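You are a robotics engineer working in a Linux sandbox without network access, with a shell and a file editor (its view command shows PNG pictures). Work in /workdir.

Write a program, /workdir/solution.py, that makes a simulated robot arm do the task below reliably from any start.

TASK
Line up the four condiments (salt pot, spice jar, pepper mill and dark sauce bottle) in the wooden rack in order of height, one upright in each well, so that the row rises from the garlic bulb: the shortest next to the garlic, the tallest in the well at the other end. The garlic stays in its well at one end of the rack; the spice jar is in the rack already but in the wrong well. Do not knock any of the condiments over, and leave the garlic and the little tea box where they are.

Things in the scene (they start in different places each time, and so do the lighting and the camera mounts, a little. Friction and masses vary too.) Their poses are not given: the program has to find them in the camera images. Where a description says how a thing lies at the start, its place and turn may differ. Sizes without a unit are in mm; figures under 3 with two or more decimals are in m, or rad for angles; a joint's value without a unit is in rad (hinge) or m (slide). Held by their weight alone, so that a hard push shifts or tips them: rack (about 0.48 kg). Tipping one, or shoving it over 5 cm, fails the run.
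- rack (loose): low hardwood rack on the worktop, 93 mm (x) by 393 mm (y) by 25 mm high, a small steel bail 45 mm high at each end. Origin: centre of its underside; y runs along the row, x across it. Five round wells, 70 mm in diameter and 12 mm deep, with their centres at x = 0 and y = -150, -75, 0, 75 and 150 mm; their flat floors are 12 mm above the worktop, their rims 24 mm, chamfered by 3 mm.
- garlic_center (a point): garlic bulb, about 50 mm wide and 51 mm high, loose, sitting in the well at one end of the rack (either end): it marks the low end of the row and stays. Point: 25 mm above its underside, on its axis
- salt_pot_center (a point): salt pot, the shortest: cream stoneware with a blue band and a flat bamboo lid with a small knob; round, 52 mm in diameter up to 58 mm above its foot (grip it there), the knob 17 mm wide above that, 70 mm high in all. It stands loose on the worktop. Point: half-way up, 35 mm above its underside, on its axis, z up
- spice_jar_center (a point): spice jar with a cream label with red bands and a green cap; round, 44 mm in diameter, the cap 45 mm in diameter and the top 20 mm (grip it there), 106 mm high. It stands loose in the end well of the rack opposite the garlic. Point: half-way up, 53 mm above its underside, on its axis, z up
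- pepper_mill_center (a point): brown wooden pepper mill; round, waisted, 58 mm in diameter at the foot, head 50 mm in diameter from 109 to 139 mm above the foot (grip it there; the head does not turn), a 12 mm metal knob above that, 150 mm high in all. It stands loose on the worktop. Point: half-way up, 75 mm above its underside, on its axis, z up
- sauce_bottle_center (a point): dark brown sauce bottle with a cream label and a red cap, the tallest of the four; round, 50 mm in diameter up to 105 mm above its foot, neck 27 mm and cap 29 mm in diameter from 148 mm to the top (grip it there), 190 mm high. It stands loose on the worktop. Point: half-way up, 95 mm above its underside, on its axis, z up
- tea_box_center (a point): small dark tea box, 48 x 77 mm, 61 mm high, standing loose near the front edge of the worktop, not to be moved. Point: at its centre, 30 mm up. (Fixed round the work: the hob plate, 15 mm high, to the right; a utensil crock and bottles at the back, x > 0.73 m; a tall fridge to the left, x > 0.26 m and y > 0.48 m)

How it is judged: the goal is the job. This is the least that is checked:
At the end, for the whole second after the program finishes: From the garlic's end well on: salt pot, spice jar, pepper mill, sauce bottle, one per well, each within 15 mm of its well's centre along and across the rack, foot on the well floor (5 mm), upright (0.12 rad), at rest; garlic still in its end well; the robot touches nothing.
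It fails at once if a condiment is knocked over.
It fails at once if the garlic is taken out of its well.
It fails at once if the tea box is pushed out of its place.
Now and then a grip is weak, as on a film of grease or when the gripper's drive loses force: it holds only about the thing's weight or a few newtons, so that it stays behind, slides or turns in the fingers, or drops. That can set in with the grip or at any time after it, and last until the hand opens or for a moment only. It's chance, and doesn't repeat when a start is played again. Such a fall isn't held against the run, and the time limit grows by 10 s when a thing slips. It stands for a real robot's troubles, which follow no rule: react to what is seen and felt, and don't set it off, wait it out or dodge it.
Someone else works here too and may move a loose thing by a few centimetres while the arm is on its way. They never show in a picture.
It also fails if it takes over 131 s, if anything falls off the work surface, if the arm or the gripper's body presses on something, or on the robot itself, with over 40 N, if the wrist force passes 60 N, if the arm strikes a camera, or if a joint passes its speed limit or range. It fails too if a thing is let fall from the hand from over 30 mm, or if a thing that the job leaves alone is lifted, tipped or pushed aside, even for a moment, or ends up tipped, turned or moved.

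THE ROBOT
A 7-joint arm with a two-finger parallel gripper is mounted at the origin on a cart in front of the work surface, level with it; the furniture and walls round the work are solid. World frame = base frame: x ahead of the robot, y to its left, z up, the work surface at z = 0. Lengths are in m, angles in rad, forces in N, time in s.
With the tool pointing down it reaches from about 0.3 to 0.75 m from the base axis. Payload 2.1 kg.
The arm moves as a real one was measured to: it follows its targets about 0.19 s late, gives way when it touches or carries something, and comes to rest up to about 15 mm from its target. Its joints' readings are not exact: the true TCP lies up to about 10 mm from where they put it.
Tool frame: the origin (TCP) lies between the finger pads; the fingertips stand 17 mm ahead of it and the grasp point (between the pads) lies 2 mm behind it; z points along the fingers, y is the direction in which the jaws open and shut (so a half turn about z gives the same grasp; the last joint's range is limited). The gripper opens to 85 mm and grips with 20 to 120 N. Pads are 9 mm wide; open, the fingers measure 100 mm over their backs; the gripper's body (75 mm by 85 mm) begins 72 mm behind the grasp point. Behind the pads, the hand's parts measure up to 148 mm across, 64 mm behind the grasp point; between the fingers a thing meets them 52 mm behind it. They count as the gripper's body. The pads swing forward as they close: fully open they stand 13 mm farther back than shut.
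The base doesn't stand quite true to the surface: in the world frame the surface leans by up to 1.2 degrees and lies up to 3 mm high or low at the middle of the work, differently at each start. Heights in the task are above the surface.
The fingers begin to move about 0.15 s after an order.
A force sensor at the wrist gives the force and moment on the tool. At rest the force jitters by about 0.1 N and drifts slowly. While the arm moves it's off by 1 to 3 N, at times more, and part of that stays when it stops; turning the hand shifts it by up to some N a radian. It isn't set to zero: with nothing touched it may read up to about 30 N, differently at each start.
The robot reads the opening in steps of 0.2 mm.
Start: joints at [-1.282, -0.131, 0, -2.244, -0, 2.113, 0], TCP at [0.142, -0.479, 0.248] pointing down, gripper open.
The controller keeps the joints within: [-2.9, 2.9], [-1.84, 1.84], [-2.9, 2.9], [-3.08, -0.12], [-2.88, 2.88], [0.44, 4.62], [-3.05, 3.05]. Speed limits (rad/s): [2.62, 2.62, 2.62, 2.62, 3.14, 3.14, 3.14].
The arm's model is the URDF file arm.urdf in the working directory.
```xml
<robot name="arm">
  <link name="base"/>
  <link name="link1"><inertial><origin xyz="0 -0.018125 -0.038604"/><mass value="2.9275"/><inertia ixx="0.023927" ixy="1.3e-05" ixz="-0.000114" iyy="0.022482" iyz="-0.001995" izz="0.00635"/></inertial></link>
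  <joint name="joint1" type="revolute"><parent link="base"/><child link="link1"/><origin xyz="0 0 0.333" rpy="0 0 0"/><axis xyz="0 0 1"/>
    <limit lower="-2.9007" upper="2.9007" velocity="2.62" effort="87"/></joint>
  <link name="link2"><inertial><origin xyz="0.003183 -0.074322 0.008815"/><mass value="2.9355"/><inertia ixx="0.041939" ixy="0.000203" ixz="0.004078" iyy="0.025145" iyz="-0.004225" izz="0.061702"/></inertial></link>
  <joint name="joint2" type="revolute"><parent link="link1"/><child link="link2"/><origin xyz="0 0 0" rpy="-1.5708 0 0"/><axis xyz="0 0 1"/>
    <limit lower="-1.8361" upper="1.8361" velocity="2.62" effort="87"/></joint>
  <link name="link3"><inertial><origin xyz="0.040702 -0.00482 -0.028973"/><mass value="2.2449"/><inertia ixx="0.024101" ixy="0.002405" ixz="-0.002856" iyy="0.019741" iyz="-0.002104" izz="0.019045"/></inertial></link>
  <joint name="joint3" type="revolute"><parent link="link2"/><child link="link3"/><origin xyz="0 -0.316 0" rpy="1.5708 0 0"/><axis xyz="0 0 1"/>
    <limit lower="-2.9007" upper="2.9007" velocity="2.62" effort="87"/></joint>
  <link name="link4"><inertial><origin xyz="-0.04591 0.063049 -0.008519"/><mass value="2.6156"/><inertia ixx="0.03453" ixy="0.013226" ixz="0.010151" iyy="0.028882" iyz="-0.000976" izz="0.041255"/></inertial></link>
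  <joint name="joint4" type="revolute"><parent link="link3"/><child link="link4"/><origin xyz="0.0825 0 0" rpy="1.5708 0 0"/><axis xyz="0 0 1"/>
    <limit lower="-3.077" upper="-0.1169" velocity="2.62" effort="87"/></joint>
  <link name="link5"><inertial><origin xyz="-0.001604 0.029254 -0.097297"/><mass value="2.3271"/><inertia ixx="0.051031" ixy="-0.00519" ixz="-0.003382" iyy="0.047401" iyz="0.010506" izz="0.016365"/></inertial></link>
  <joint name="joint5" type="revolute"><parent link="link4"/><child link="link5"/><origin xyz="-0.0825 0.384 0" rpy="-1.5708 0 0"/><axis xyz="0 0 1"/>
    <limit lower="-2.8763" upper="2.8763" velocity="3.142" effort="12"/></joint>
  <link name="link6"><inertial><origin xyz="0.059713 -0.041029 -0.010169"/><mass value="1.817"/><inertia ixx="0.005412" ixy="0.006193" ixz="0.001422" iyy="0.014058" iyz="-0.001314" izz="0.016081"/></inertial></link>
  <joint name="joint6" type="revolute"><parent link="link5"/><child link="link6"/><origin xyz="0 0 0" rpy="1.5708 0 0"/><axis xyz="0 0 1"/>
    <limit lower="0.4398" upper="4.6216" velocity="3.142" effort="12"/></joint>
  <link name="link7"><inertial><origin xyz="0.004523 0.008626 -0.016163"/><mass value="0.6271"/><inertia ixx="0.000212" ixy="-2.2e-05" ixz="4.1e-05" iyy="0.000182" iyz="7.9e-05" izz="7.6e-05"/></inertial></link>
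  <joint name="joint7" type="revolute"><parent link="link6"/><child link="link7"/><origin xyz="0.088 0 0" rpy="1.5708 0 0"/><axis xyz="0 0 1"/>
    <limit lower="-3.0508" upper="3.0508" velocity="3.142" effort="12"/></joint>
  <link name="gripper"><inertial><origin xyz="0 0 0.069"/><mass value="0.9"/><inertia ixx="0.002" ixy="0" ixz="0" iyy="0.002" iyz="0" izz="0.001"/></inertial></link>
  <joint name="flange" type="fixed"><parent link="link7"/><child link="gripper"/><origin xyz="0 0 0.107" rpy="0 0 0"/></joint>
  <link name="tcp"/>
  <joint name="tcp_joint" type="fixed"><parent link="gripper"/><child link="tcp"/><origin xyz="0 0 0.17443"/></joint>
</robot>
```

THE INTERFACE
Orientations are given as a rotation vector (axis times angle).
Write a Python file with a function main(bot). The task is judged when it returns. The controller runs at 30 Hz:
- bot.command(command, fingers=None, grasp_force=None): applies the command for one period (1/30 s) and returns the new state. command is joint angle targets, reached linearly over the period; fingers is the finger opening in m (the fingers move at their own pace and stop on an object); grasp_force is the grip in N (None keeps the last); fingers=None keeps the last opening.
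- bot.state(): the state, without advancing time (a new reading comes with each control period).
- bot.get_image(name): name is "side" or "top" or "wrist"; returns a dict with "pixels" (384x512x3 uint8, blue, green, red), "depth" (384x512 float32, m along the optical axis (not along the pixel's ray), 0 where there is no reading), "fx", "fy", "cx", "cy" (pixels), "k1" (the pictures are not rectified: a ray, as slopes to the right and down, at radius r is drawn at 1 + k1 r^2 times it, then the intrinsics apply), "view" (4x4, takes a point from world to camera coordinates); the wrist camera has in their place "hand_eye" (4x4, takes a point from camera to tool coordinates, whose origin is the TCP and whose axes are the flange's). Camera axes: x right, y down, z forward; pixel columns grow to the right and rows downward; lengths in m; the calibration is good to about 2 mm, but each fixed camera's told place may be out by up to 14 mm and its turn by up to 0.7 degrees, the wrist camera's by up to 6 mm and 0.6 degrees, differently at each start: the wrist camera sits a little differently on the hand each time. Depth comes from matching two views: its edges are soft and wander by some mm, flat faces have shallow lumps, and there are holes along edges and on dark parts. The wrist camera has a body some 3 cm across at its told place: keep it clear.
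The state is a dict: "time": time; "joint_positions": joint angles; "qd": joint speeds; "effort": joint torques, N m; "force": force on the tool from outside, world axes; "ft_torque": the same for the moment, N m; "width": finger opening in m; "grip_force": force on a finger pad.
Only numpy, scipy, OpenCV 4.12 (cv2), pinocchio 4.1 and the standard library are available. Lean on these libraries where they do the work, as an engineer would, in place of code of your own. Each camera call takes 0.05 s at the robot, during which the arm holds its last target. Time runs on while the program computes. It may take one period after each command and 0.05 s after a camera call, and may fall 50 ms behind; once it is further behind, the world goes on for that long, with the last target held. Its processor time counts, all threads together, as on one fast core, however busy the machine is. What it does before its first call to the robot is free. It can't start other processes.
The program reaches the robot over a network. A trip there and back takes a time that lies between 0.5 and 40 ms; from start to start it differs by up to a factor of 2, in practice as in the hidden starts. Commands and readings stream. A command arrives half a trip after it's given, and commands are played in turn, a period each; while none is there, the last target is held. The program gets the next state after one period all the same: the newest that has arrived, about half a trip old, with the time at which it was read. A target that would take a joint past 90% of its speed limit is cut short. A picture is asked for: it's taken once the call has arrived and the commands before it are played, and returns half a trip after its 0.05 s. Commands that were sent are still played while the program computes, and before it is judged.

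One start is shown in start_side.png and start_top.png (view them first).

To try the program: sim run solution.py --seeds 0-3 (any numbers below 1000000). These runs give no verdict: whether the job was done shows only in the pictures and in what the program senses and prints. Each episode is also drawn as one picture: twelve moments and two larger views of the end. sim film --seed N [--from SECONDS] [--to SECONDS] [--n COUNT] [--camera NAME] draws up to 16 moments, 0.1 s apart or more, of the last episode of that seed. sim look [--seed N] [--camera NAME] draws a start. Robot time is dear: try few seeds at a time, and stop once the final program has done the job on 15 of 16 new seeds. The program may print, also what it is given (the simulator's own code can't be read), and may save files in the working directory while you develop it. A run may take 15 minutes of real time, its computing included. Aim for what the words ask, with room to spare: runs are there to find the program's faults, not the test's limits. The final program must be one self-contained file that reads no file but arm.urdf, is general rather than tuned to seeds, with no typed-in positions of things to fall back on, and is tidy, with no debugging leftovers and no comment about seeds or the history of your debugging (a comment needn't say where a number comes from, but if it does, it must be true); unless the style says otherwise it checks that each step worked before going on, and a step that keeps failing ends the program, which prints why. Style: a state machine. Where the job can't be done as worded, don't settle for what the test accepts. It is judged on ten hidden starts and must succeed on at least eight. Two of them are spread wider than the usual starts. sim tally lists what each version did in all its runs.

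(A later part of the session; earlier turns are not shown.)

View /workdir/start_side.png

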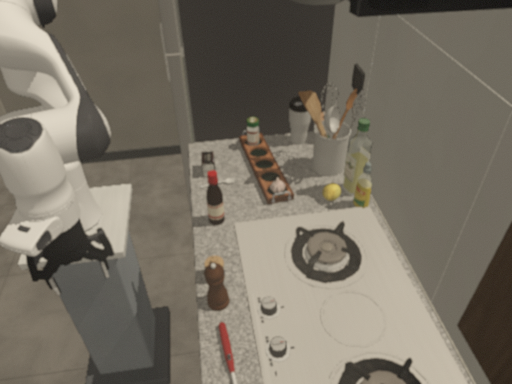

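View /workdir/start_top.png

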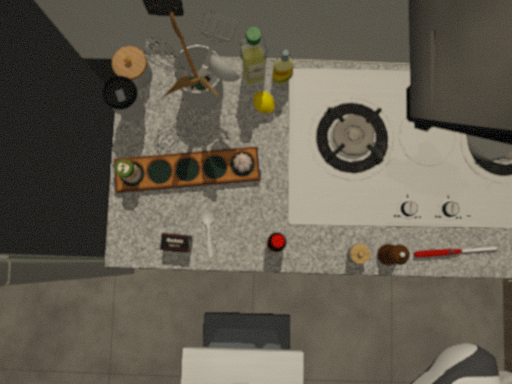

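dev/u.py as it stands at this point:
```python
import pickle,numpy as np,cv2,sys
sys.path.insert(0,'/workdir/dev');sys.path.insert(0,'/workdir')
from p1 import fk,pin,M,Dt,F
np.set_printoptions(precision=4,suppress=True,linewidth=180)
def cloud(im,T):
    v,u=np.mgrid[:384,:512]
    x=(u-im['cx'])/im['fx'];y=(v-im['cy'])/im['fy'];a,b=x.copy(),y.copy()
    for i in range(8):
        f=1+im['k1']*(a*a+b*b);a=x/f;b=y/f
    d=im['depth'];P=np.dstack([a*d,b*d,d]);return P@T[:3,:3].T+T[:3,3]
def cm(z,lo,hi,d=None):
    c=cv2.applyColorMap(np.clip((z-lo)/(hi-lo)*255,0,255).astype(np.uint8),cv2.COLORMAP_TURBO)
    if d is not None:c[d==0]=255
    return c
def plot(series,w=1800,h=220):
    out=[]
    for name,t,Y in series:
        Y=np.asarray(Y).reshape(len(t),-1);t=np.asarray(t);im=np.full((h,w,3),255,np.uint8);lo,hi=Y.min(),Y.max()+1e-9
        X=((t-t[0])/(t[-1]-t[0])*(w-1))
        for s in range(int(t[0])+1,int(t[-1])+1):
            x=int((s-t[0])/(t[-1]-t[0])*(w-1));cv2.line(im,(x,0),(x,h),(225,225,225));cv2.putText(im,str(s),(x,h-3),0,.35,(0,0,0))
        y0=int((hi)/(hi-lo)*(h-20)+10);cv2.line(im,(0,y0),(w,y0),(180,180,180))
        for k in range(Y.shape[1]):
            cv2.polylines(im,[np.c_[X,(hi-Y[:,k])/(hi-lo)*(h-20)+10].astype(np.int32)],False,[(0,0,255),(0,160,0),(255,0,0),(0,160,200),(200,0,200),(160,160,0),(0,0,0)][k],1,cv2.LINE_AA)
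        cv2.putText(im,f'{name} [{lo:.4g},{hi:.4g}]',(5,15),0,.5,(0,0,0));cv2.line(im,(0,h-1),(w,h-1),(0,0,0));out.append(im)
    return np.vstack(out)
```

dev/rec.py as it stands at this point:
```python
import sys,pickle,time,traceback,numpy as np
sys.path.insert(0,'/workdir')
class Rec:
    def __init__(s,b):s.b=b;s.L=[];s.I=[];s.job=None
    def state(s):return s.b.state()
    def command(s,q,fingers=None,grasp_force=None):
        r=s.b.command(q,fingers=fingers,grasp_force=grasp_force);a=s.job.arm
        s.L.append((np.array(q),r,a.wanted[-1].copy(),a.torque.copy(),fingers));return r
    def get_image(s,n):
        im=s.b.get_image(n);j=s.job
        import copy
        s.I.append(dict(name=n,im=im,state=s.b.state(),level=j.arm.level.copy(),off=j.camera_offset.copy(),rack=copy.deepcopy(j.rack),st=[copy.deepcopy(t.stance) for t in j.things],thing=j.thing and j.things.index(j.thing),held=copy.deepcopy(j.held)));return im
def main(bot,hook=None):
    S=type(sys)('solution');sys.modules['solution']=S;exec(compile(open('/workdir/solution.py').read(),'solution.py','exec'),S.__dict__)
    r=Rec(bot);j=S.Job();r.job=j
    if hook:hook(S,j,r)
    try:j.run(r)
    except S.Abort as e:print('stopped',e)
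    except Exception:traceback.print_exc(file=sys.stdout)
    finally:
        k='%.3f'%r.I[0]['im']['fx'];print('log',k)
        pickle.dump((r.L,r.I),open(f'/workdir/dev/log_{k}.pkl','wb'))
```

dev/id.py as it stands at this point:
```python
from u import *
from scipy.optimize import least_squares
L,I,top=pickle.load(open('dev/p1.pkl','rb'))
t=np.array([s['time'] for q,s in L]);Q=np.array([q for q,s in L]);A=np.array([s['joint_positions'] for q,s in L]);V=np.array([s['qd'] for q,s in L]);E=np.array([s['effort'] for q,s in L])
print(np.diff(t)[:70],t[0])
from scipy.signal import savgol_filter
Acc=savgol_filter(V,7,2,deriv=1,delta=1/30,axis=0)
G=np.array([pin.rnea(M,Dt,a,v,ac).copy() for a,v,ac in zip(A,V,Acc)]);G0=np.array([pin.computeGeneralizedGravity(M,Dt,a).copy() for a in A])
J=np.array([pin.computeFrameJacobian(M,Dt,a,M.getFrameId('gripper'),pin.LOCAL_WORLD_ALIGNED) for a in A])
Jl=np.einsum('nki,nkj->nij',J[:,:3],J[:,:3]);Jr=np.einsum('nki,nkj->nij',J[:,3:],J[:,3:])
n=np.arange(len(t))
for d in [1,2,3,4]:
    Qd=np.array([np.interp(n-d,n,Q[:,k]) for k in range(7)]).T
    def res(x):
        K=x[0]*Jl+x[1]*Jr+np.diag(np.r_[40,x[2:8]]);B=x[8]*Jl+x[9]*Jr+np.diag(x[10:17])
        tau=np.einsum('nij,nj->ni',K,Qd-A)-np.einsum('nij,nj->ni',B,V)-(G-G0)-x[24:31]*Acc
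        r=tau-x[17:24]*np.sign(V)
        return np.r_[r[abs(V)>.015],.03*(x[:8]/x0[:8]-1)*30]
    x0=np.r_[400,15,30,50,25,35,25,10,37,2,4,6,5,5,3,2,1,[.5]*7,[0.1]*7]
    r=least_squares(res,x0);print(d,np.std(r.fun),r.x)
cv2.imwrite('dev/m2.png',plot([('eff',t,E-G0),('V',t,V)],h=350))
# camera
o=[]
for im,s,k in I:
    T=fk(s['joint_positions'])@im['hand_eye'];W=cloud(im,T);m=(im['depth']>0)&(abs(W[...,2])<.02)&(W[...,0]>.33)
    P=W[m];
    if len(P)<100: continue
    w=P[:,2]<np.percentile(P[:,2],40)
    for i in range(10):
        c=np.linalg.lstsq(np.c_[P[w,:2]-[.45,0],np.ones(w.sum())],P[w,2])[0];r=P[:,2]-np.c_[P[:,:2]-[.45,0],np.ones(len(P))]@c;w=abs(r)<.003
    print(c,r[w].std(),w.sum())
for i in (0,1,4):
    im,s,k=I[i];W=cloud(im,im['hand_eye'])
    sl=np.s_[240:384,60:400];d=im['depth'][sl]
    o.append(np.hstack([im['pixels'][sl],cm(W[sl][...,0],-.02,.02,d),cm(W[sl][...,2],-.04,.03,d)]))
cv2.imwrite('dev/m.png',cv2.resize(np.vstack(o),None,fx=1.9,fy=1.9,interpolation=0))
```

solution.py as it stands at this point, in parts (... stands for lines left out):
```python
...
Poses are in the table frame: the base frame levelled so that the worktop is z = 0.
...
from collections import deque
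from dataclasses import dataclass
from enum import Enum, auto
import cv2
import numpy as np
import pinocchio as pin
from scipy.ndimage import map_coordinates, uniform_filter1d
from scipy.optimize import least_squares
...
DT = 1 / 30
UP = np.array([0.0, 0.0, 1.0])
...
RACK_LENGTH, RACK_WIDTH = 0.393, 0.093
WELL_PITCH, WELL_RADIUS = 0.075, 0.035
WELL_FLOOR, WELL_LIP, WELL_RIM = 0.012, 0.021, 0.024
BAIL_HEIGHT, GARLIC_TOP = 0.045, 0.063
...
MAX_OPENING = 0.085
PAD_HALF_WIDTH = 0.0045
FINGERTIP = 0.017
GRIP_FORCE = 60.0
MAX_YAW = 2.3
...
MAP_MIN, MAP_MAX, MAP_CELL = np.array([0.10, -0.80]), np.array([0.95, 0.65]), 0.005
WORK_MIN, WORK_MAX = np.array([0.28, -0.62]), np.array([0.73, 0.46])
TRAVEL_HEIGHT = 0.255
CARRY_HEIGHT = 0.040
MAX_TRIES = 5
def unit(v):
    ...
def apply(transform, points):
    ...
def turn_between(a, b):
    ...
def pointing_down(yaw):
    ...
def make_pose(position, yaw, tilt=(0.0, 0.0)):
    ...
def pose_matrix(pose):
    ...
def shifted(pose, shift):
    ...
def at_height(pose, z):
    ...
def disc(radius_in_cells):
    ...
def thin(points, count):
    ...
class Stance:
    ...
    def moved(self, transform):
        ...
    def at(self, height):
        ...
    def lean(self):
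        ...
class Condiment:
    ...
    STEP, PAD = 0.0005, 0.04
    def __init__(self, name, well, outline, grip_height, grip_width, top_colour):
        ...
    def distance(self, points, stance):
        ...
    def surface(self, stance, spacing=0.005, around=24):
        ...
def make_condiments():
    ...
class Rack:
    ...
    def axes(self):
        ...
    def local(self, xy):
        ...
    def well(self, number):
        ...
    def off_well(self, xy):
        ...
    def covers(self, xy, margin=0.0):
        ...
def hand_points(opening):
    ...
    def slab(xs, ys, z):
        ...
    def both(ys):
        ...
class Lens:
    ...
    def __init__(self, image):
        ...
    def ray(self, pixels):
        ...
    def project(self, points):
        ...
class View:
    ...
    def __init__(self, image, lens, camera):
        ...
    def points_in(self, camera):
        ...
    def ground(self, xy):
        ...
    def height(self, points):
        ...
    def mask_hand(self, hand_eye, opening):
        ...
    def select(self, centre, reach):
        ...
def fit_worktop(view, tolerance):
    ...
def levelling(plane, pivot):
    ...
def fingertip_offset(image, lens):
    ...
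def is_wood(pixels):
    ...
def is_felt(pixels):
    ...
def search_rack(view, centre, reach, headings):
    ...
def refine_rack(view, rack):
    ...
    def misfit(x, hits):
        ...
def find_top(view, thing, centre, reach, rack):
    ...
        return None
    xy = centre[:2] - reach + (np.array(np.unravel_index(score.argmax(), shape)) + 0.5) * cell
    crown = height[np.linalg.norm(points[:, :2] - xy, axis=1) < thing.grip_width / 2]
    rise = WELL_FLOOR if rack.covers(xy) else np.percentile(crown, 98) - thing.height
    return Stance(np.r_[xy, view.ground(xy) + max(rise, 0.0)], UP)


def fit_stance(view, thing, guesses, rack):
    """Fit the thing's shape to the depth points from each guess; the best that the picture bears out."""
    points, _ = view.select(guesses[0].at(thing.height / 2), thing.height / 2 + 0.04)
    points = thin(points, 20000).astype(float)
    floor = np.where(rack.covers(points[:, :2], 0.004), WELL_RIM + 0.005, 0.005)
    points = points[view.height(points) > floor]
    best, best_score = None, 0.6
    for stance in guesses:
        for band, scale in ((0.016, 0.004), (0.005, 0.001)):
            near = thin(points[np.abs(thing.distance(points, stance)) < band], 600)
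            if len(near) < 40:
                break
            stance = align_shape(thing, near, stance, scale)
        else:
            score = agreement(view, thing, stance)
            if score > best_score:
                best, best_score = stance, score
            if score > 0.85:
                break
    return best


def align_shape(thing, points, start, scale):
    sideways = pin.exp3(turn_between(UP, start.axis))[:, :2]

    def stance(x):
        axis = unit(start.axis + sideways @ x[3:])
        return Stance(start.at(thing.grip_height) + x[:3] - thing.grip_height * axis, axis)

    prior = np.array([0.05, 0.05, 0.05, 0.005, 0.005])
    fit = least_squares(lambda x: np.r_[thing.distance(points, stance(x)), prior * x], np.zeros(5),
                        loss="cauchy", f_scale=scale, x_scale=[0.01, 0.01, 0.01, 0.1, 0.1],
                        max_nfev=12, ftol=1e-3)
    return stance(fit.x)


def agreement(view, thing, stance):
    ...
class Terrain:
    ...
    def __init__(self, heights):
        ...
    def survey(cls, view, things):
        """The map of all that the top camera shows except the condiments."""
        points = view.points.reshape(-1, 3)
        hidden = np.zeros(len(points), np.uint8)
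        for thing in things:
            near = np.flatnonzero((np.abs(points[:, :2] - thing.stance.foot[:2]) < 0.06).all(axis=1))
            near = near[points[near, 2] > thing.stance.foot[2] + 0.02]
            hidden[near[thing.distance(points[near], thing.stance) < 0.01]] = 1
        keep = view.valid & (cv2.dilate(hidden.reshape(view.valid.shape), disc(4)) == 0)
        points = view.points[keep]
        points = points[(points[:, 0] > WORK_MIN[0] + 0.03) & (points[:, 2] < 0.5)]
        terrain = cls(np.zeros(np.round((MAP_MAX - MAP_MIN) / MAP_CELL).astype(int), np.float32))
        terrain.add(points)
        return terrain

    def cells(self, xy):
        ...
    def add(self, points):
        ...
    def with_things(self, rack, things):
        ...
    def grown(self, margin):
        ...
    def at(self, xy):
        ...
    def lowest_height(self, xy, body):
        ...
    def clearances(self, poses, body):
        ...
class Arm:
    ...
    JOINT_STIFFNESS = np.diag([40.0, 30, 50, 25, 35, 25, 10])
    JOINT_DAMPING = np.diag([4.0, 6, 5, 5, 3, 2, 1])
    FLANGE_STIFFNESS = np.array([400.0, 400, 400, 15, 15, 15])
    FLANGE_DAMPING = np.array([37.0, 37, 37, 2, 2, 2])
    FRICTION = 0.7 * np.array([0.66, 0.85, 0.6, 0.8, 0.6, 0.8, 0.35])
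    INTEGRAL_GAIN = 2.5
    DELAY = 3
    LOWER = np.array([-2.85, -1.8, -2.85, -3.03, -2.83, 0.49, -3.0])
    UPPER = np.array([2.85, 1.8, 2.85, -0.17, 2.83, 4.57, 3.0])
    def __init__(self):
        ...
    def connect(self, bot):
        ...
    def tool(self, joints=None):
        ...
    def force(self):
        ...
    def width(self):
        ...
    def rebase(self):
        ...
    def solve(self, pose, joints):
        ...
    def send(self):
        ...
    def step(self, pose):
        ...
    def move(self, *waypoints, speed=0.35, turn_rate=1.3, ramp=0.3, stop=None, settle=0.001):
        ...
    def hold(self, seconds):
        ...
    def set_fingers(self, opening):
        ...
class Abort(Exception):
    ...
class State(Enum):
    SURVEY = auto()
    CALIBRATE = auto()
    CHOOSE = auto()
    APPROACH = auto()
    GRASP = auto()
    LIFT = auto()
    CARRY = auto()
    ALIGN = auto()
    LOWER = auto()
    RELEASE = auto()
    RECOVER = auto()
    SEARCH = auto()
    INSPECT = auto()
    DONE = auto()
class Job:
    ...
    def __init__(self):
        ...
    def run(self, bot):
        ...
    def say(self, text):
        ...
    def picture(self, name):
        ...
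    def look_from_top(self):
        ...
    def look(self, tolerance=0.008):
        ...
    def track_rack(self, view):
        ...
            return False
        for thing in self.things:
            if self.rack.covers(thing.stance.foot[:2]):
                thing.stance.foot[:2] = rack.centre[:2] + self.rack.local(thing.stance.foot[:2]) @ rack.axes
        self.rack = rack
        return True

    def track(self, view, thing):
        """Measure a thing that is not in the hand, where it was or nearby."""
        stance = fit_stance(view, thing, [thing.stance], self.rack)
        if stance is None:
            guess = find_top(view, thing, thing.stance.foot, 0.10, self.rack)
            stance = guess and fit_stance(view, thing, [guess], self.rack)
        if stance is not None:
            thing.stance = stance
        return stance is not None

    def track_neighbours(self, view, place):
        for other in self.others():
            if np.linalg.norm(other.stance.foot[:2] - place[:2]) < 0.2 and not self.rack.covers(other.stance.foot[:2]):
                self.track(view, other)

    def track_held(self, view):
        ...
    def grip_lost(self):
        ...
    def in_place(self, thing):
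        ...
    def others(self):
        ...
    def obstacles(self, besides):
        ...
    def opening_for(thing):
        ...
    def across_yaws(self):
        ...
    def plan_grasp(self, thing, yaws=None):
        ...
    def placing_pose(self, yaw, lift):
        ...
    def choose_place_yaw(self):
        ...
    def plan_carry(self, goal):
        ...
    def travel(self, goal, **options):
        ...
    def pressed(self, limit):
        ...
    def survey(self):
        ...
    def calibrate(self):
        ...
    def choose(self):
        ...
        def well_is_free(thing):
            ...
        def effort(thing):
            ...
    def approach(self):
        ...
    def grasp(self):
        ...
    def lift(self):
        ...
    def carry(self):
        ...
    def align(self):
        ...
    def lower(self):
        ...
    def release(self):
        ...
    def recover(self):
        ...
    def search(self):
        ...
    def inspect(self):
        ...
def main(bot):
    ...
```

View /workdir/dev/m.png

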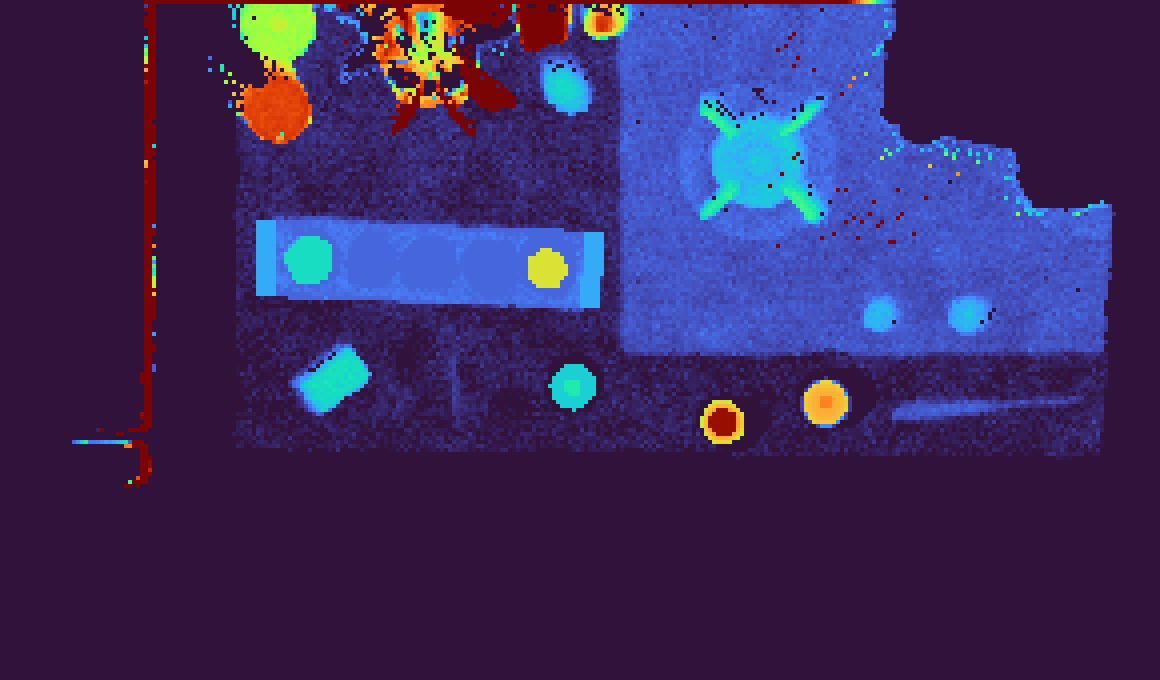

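```bash
cd /workdir; python - <<'E'
s=open('solution.py').read()
def R(a,b):
    global s
    assert s.count(a)==1,a
    s=s.replace(a,b)
R("def fit_stance(view, thing, guesses, rack):","def fit_stance(view, thing, guesses, rack, slide_only=False):")
R("best, best_score = None, 0.6","best, best_score = None, 0.75")
R("if score > 0.85:","if score > 0.93:")
R("align_shape(thing, near, stance, scale)\n","align_shape(thing, near, stance, scale, slide_only)\n")
R("def align_shape(thing, points, start, scale):","def align_shape(thing, points, start, scale, slide_only):")
R("prior = np.array([0.05, 0.05, 0.05, 0.005, 0.005])","prior = np.array([0.05, 0.05, 3.0, 1.0, 1.0] if slide_only else [0.05, 0.05, 0.05, 0.005, 0.005])")
R('''    def track(self, view, thing):
        """Measure a thing that is not in the hand, where it was or nearby."""
        stance = fit_stance(view, thing, [thing.stance], self.rack)''','''    def track(self, view, thing, slide_only=False):
        """Measure a thing that is not in the hand, where it was or nearby."""
        stance = fit_stance(view, thing, [thing.stance], self.rack, slide_only)''')
R("fit_stance(view, thing, [guess], self.rack)","fit_stance(view, thing, [guess], self.rack, slide_only)")
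R("self.track(view, other)","self.track(view, other, slide_only=True)")
R('''        points = view.points[keep]
''','''        depth = np.where(view.valid, view.depth, np.inf)
        points = view.points[keep & (view.depth - cv2.erode(depth, disc(3)) < 0.08)]
''')
open('solution.py','w').write(s)
E
cat > dev/pl.py <<'E'
from u import *
import solution
L,I=pickle.load(open(f'dev/log_{sys.argv[1]}.pkl','rb'))
if len(sys.argv)>2:L=[l for l in L if float(sys.argv[2])<l[1]['time']<float(sys.argv[3])]
t=np.array([l[1]['time'] for l in L]);Q=np.array([l[2] for l in L]);A=np.array([l[1]['joint_positions'] for l in L])
Pc=np.array([fk(q)[:3,3] for q in Q]);Pa=np.array([fk(q)[:3,3] for q in A])
sh=lambda X,n:np.r_[[X[0]]*n,X[:-n]]
cv2.imwrite('dev/m2.png',plot([('p',t,Pc),('err mm',t,np.clip(1e3*(Pa-sh(Pc,3)),-10,10)),('qerr',t,np.clip(A-sh(Q,3),-.03,.03)),('tau',t,[l[3] for l in L]),('F',t,[l[1]['force']-L[0][1]['force'] for l in L]),('w',t,[[l[1]['width'],l[1]['grip_force']/1e3] for l in L])],h=230))
E
sim run dev/rec.py --seeds 0
```

```text
seed 0: ran (66.73 s, 0.68 s of it while the program computed)
  peaks (forces smoothed over 0.04 s; joint_speed as a share of its limit): {'wrist_N': 8.1, 'joint_speed': 0.42}
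  printed:
       0.0 s  SURVEY
       0.0 s  CALIBRATE
       3.0 s  offsets [[3.8, -2.7, -1.4], [3.6, -2.7, -2.9], [3.8, -2.7, -2.0]]
       3.3 s  shift [-1.63296737e-02  1.15618890e-02 -2.56651274e-05]
       3.3 s  CHOOSE
       3.3 s  next: the spice jar
       3.3 s  APPROACH
       4.9 s  GRASP
       4.9 s  grasp [ 0.597 -0.024  0.105 -1.61   0.     0.   ] room 0.03 lean 0.015
       6.8 s    moved [-0.4  2.8 -1.1] lean 0.025
       8.3 s    moved [0.3 0.8 1. ] lean 0.025
       8.9 s  LIFT
      10.0 s  CARRY
      10.0 s  held [-3.6  0.4 94.3] [ 0.024 -0.004 -1.   ] w 0.0426
      10.0 s  route to [ 0.603  0.124  0.139 -1.631 -0.024 -0.002] zmax 0.142
      12.0 s  ALIGN
      12.1 s  held [-3.6  0.7 94.3] [ 0.024 -0.008 -1.   ] w 0.0426
      12.1 s    align True [-0.1 -1.2 29.8] lean 0.006
      12.1 s  LOWER
      13.4 s    touch [ 0.8  0.1 -0.2] force 4.4
      13.5 s  RELEASE
      15.5 s    placed [ 2.2 -0.5 -0.6] lean 0.029
      15.5 s  CHOOSE
      15.5 s  next: the salt pot
      15.5 s  APPROACH
      17.5 s  GRASP
      17.5 s  grasp [ 0.448 -0.057  0.039 -1.61   0.     0.   ] room 0.03 lean 0.009
      19.8 s    moved [ 0.5  4.6 -1.1] lean 0.007
      22.0 s    moved [-0.   1.3 -0. ] lean 0.010
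      22.5 s  LIFT
      24.0 s  CARRY
      24.0 s  held [-1.6  0.4 40.6] [ 0.006 -0.004 -1.   ] w 0.0501
      24.0 s  route to [ 0.505  0.162  0.081 -1.625 -0.004 -0.002] zmax 0.081
      26.5 s  CARRY
      26.5 s  held [-1.6  0.4 40.6] [ 0.005 -0.004 -1.   ] w 0.0501
      26.5 s  route to [ 0.605  0.202  0.087 -1.624 -0.005 -0.004] zmax 0.087
      28.3 s  ALIGN
      28.4 s  held [-1.6  0.3 40.7] [ 0.008 -0.006 -1.   ] w 0.0501
      28.4 s    align True [ 1.8 -0.1 30.8] lean 0.003
      28.4 s  LOWER
      29.7 s    touch [ 0.2 -0.1  0.3] force 4.1
      29.8 s  RELEASE
      31.9 s    placed [0.4 0.1 0.4] lean 0.010
      31.9 s  CHOOSE
      31.9 s  next: the sauce bottle
      31.9 s  APPROACH
      34.8 s  GRASP
      34.8 s  grasp [ 0.403 -0.248  0.164 -1.61   0.     0.   ] room 0.03 lean 0.012
      36.4 s    moved [ 1.   1.3 -0.1] lean 0.014
      38.1 s    moved [ 0.7  1.3 -0.2] lean 0.010
      38.6 s  LIFT
      40.0 s  CARRY
      40.1 s  held [ -2.1   1.4 168.5] [ 0.001 -0.008 -1.   ] w 0.0270
      40.1 s  route to [ 4.940e-01 -5.200e-02  2.090e-01 -1.625e+00 -1.000e-03 -6.000e-03] zmax 0.209
      42.4 s  CARRY
      42.5 s  held [ -2.2   1.5 168.4] [ 0.001 -0.007 -1.   ] w 0.0270
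      42.5 s  route to [ 0.594 -0.03   0.214 -1.63  -0.002 -0.007] zmax 0.214
      44.6 s  ALIGN
      44.6 s  held [ -2.2   1.7 168.5] [ 0.002 -0.009 -1.   ] w 0.0270
      44.6 s    align True [-0.  -0.1 34.9] lean 0.002
      44.6 s  LOWER
      46.1 s    touch [ 0.3 -0.1 -0.4] force 4.1
      46.2 s  RELEASE
      48.1 s    placed [ 0.8 -1.3 -0.4] lean 0.001
      48.1 s  CHOOSE
      48.1 s  next: the pepper mill
      48.1 s  APPROACH
      50.5 s  GRASP
      50.5 s  grasp [ 0.43  -0.374  0.114 -1.61   0.     0.   ] room 0.03 lean 0.020
      52.3 s    moved [ 1.3  2.4 -0.5] lean 0.021
      54.0 s    moved [1.2 0.9 0.6] lean 0.021
      54.5 s  LIFT
      56.0 s  CARRY
      56.0 s  held [ -3.6   1.4 120.8] [ 0.016 -0.01  -1.   ] w 0.0453
      56.0 s  route to [ 0.497 -0.013  0.161 -1.628 -0.013 -0.007] zmax 0.161
      59.4 s  CARRY
      59.5 s  held [ -3.8   1.6 120.8] [ 0.017 -0.012 -1.   ] w 0.0453
      59.5 s  route to [ 0.598  0.048  0.167 -1.627 -0.018 -0.011] zmax 0.167
      61.8 s  ALIGN
      61.8 s  held [ -3.7   1.3 120.9] [ 0.017 -0.01  -1.   ] w 0.0453
      61.8 s    align True [ 0.5 -0.7 33.9] lean 0.003
      61.8 s  LOWER
      63.2 s    touch [ 0.5 -0.1 -0.7] force 5.0
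      63.3 s  RELEASE
      65.3 s    placed [ 1.2 -1.6 -0.8] lean 0.023
      65.3 s  CHOOSE
      65.3 s  INSPECT
      65.3 s  the row is complete
    log 512.083
seed 0 drawn, picture: /workdir/pics/film_3_0.png
1 run
```

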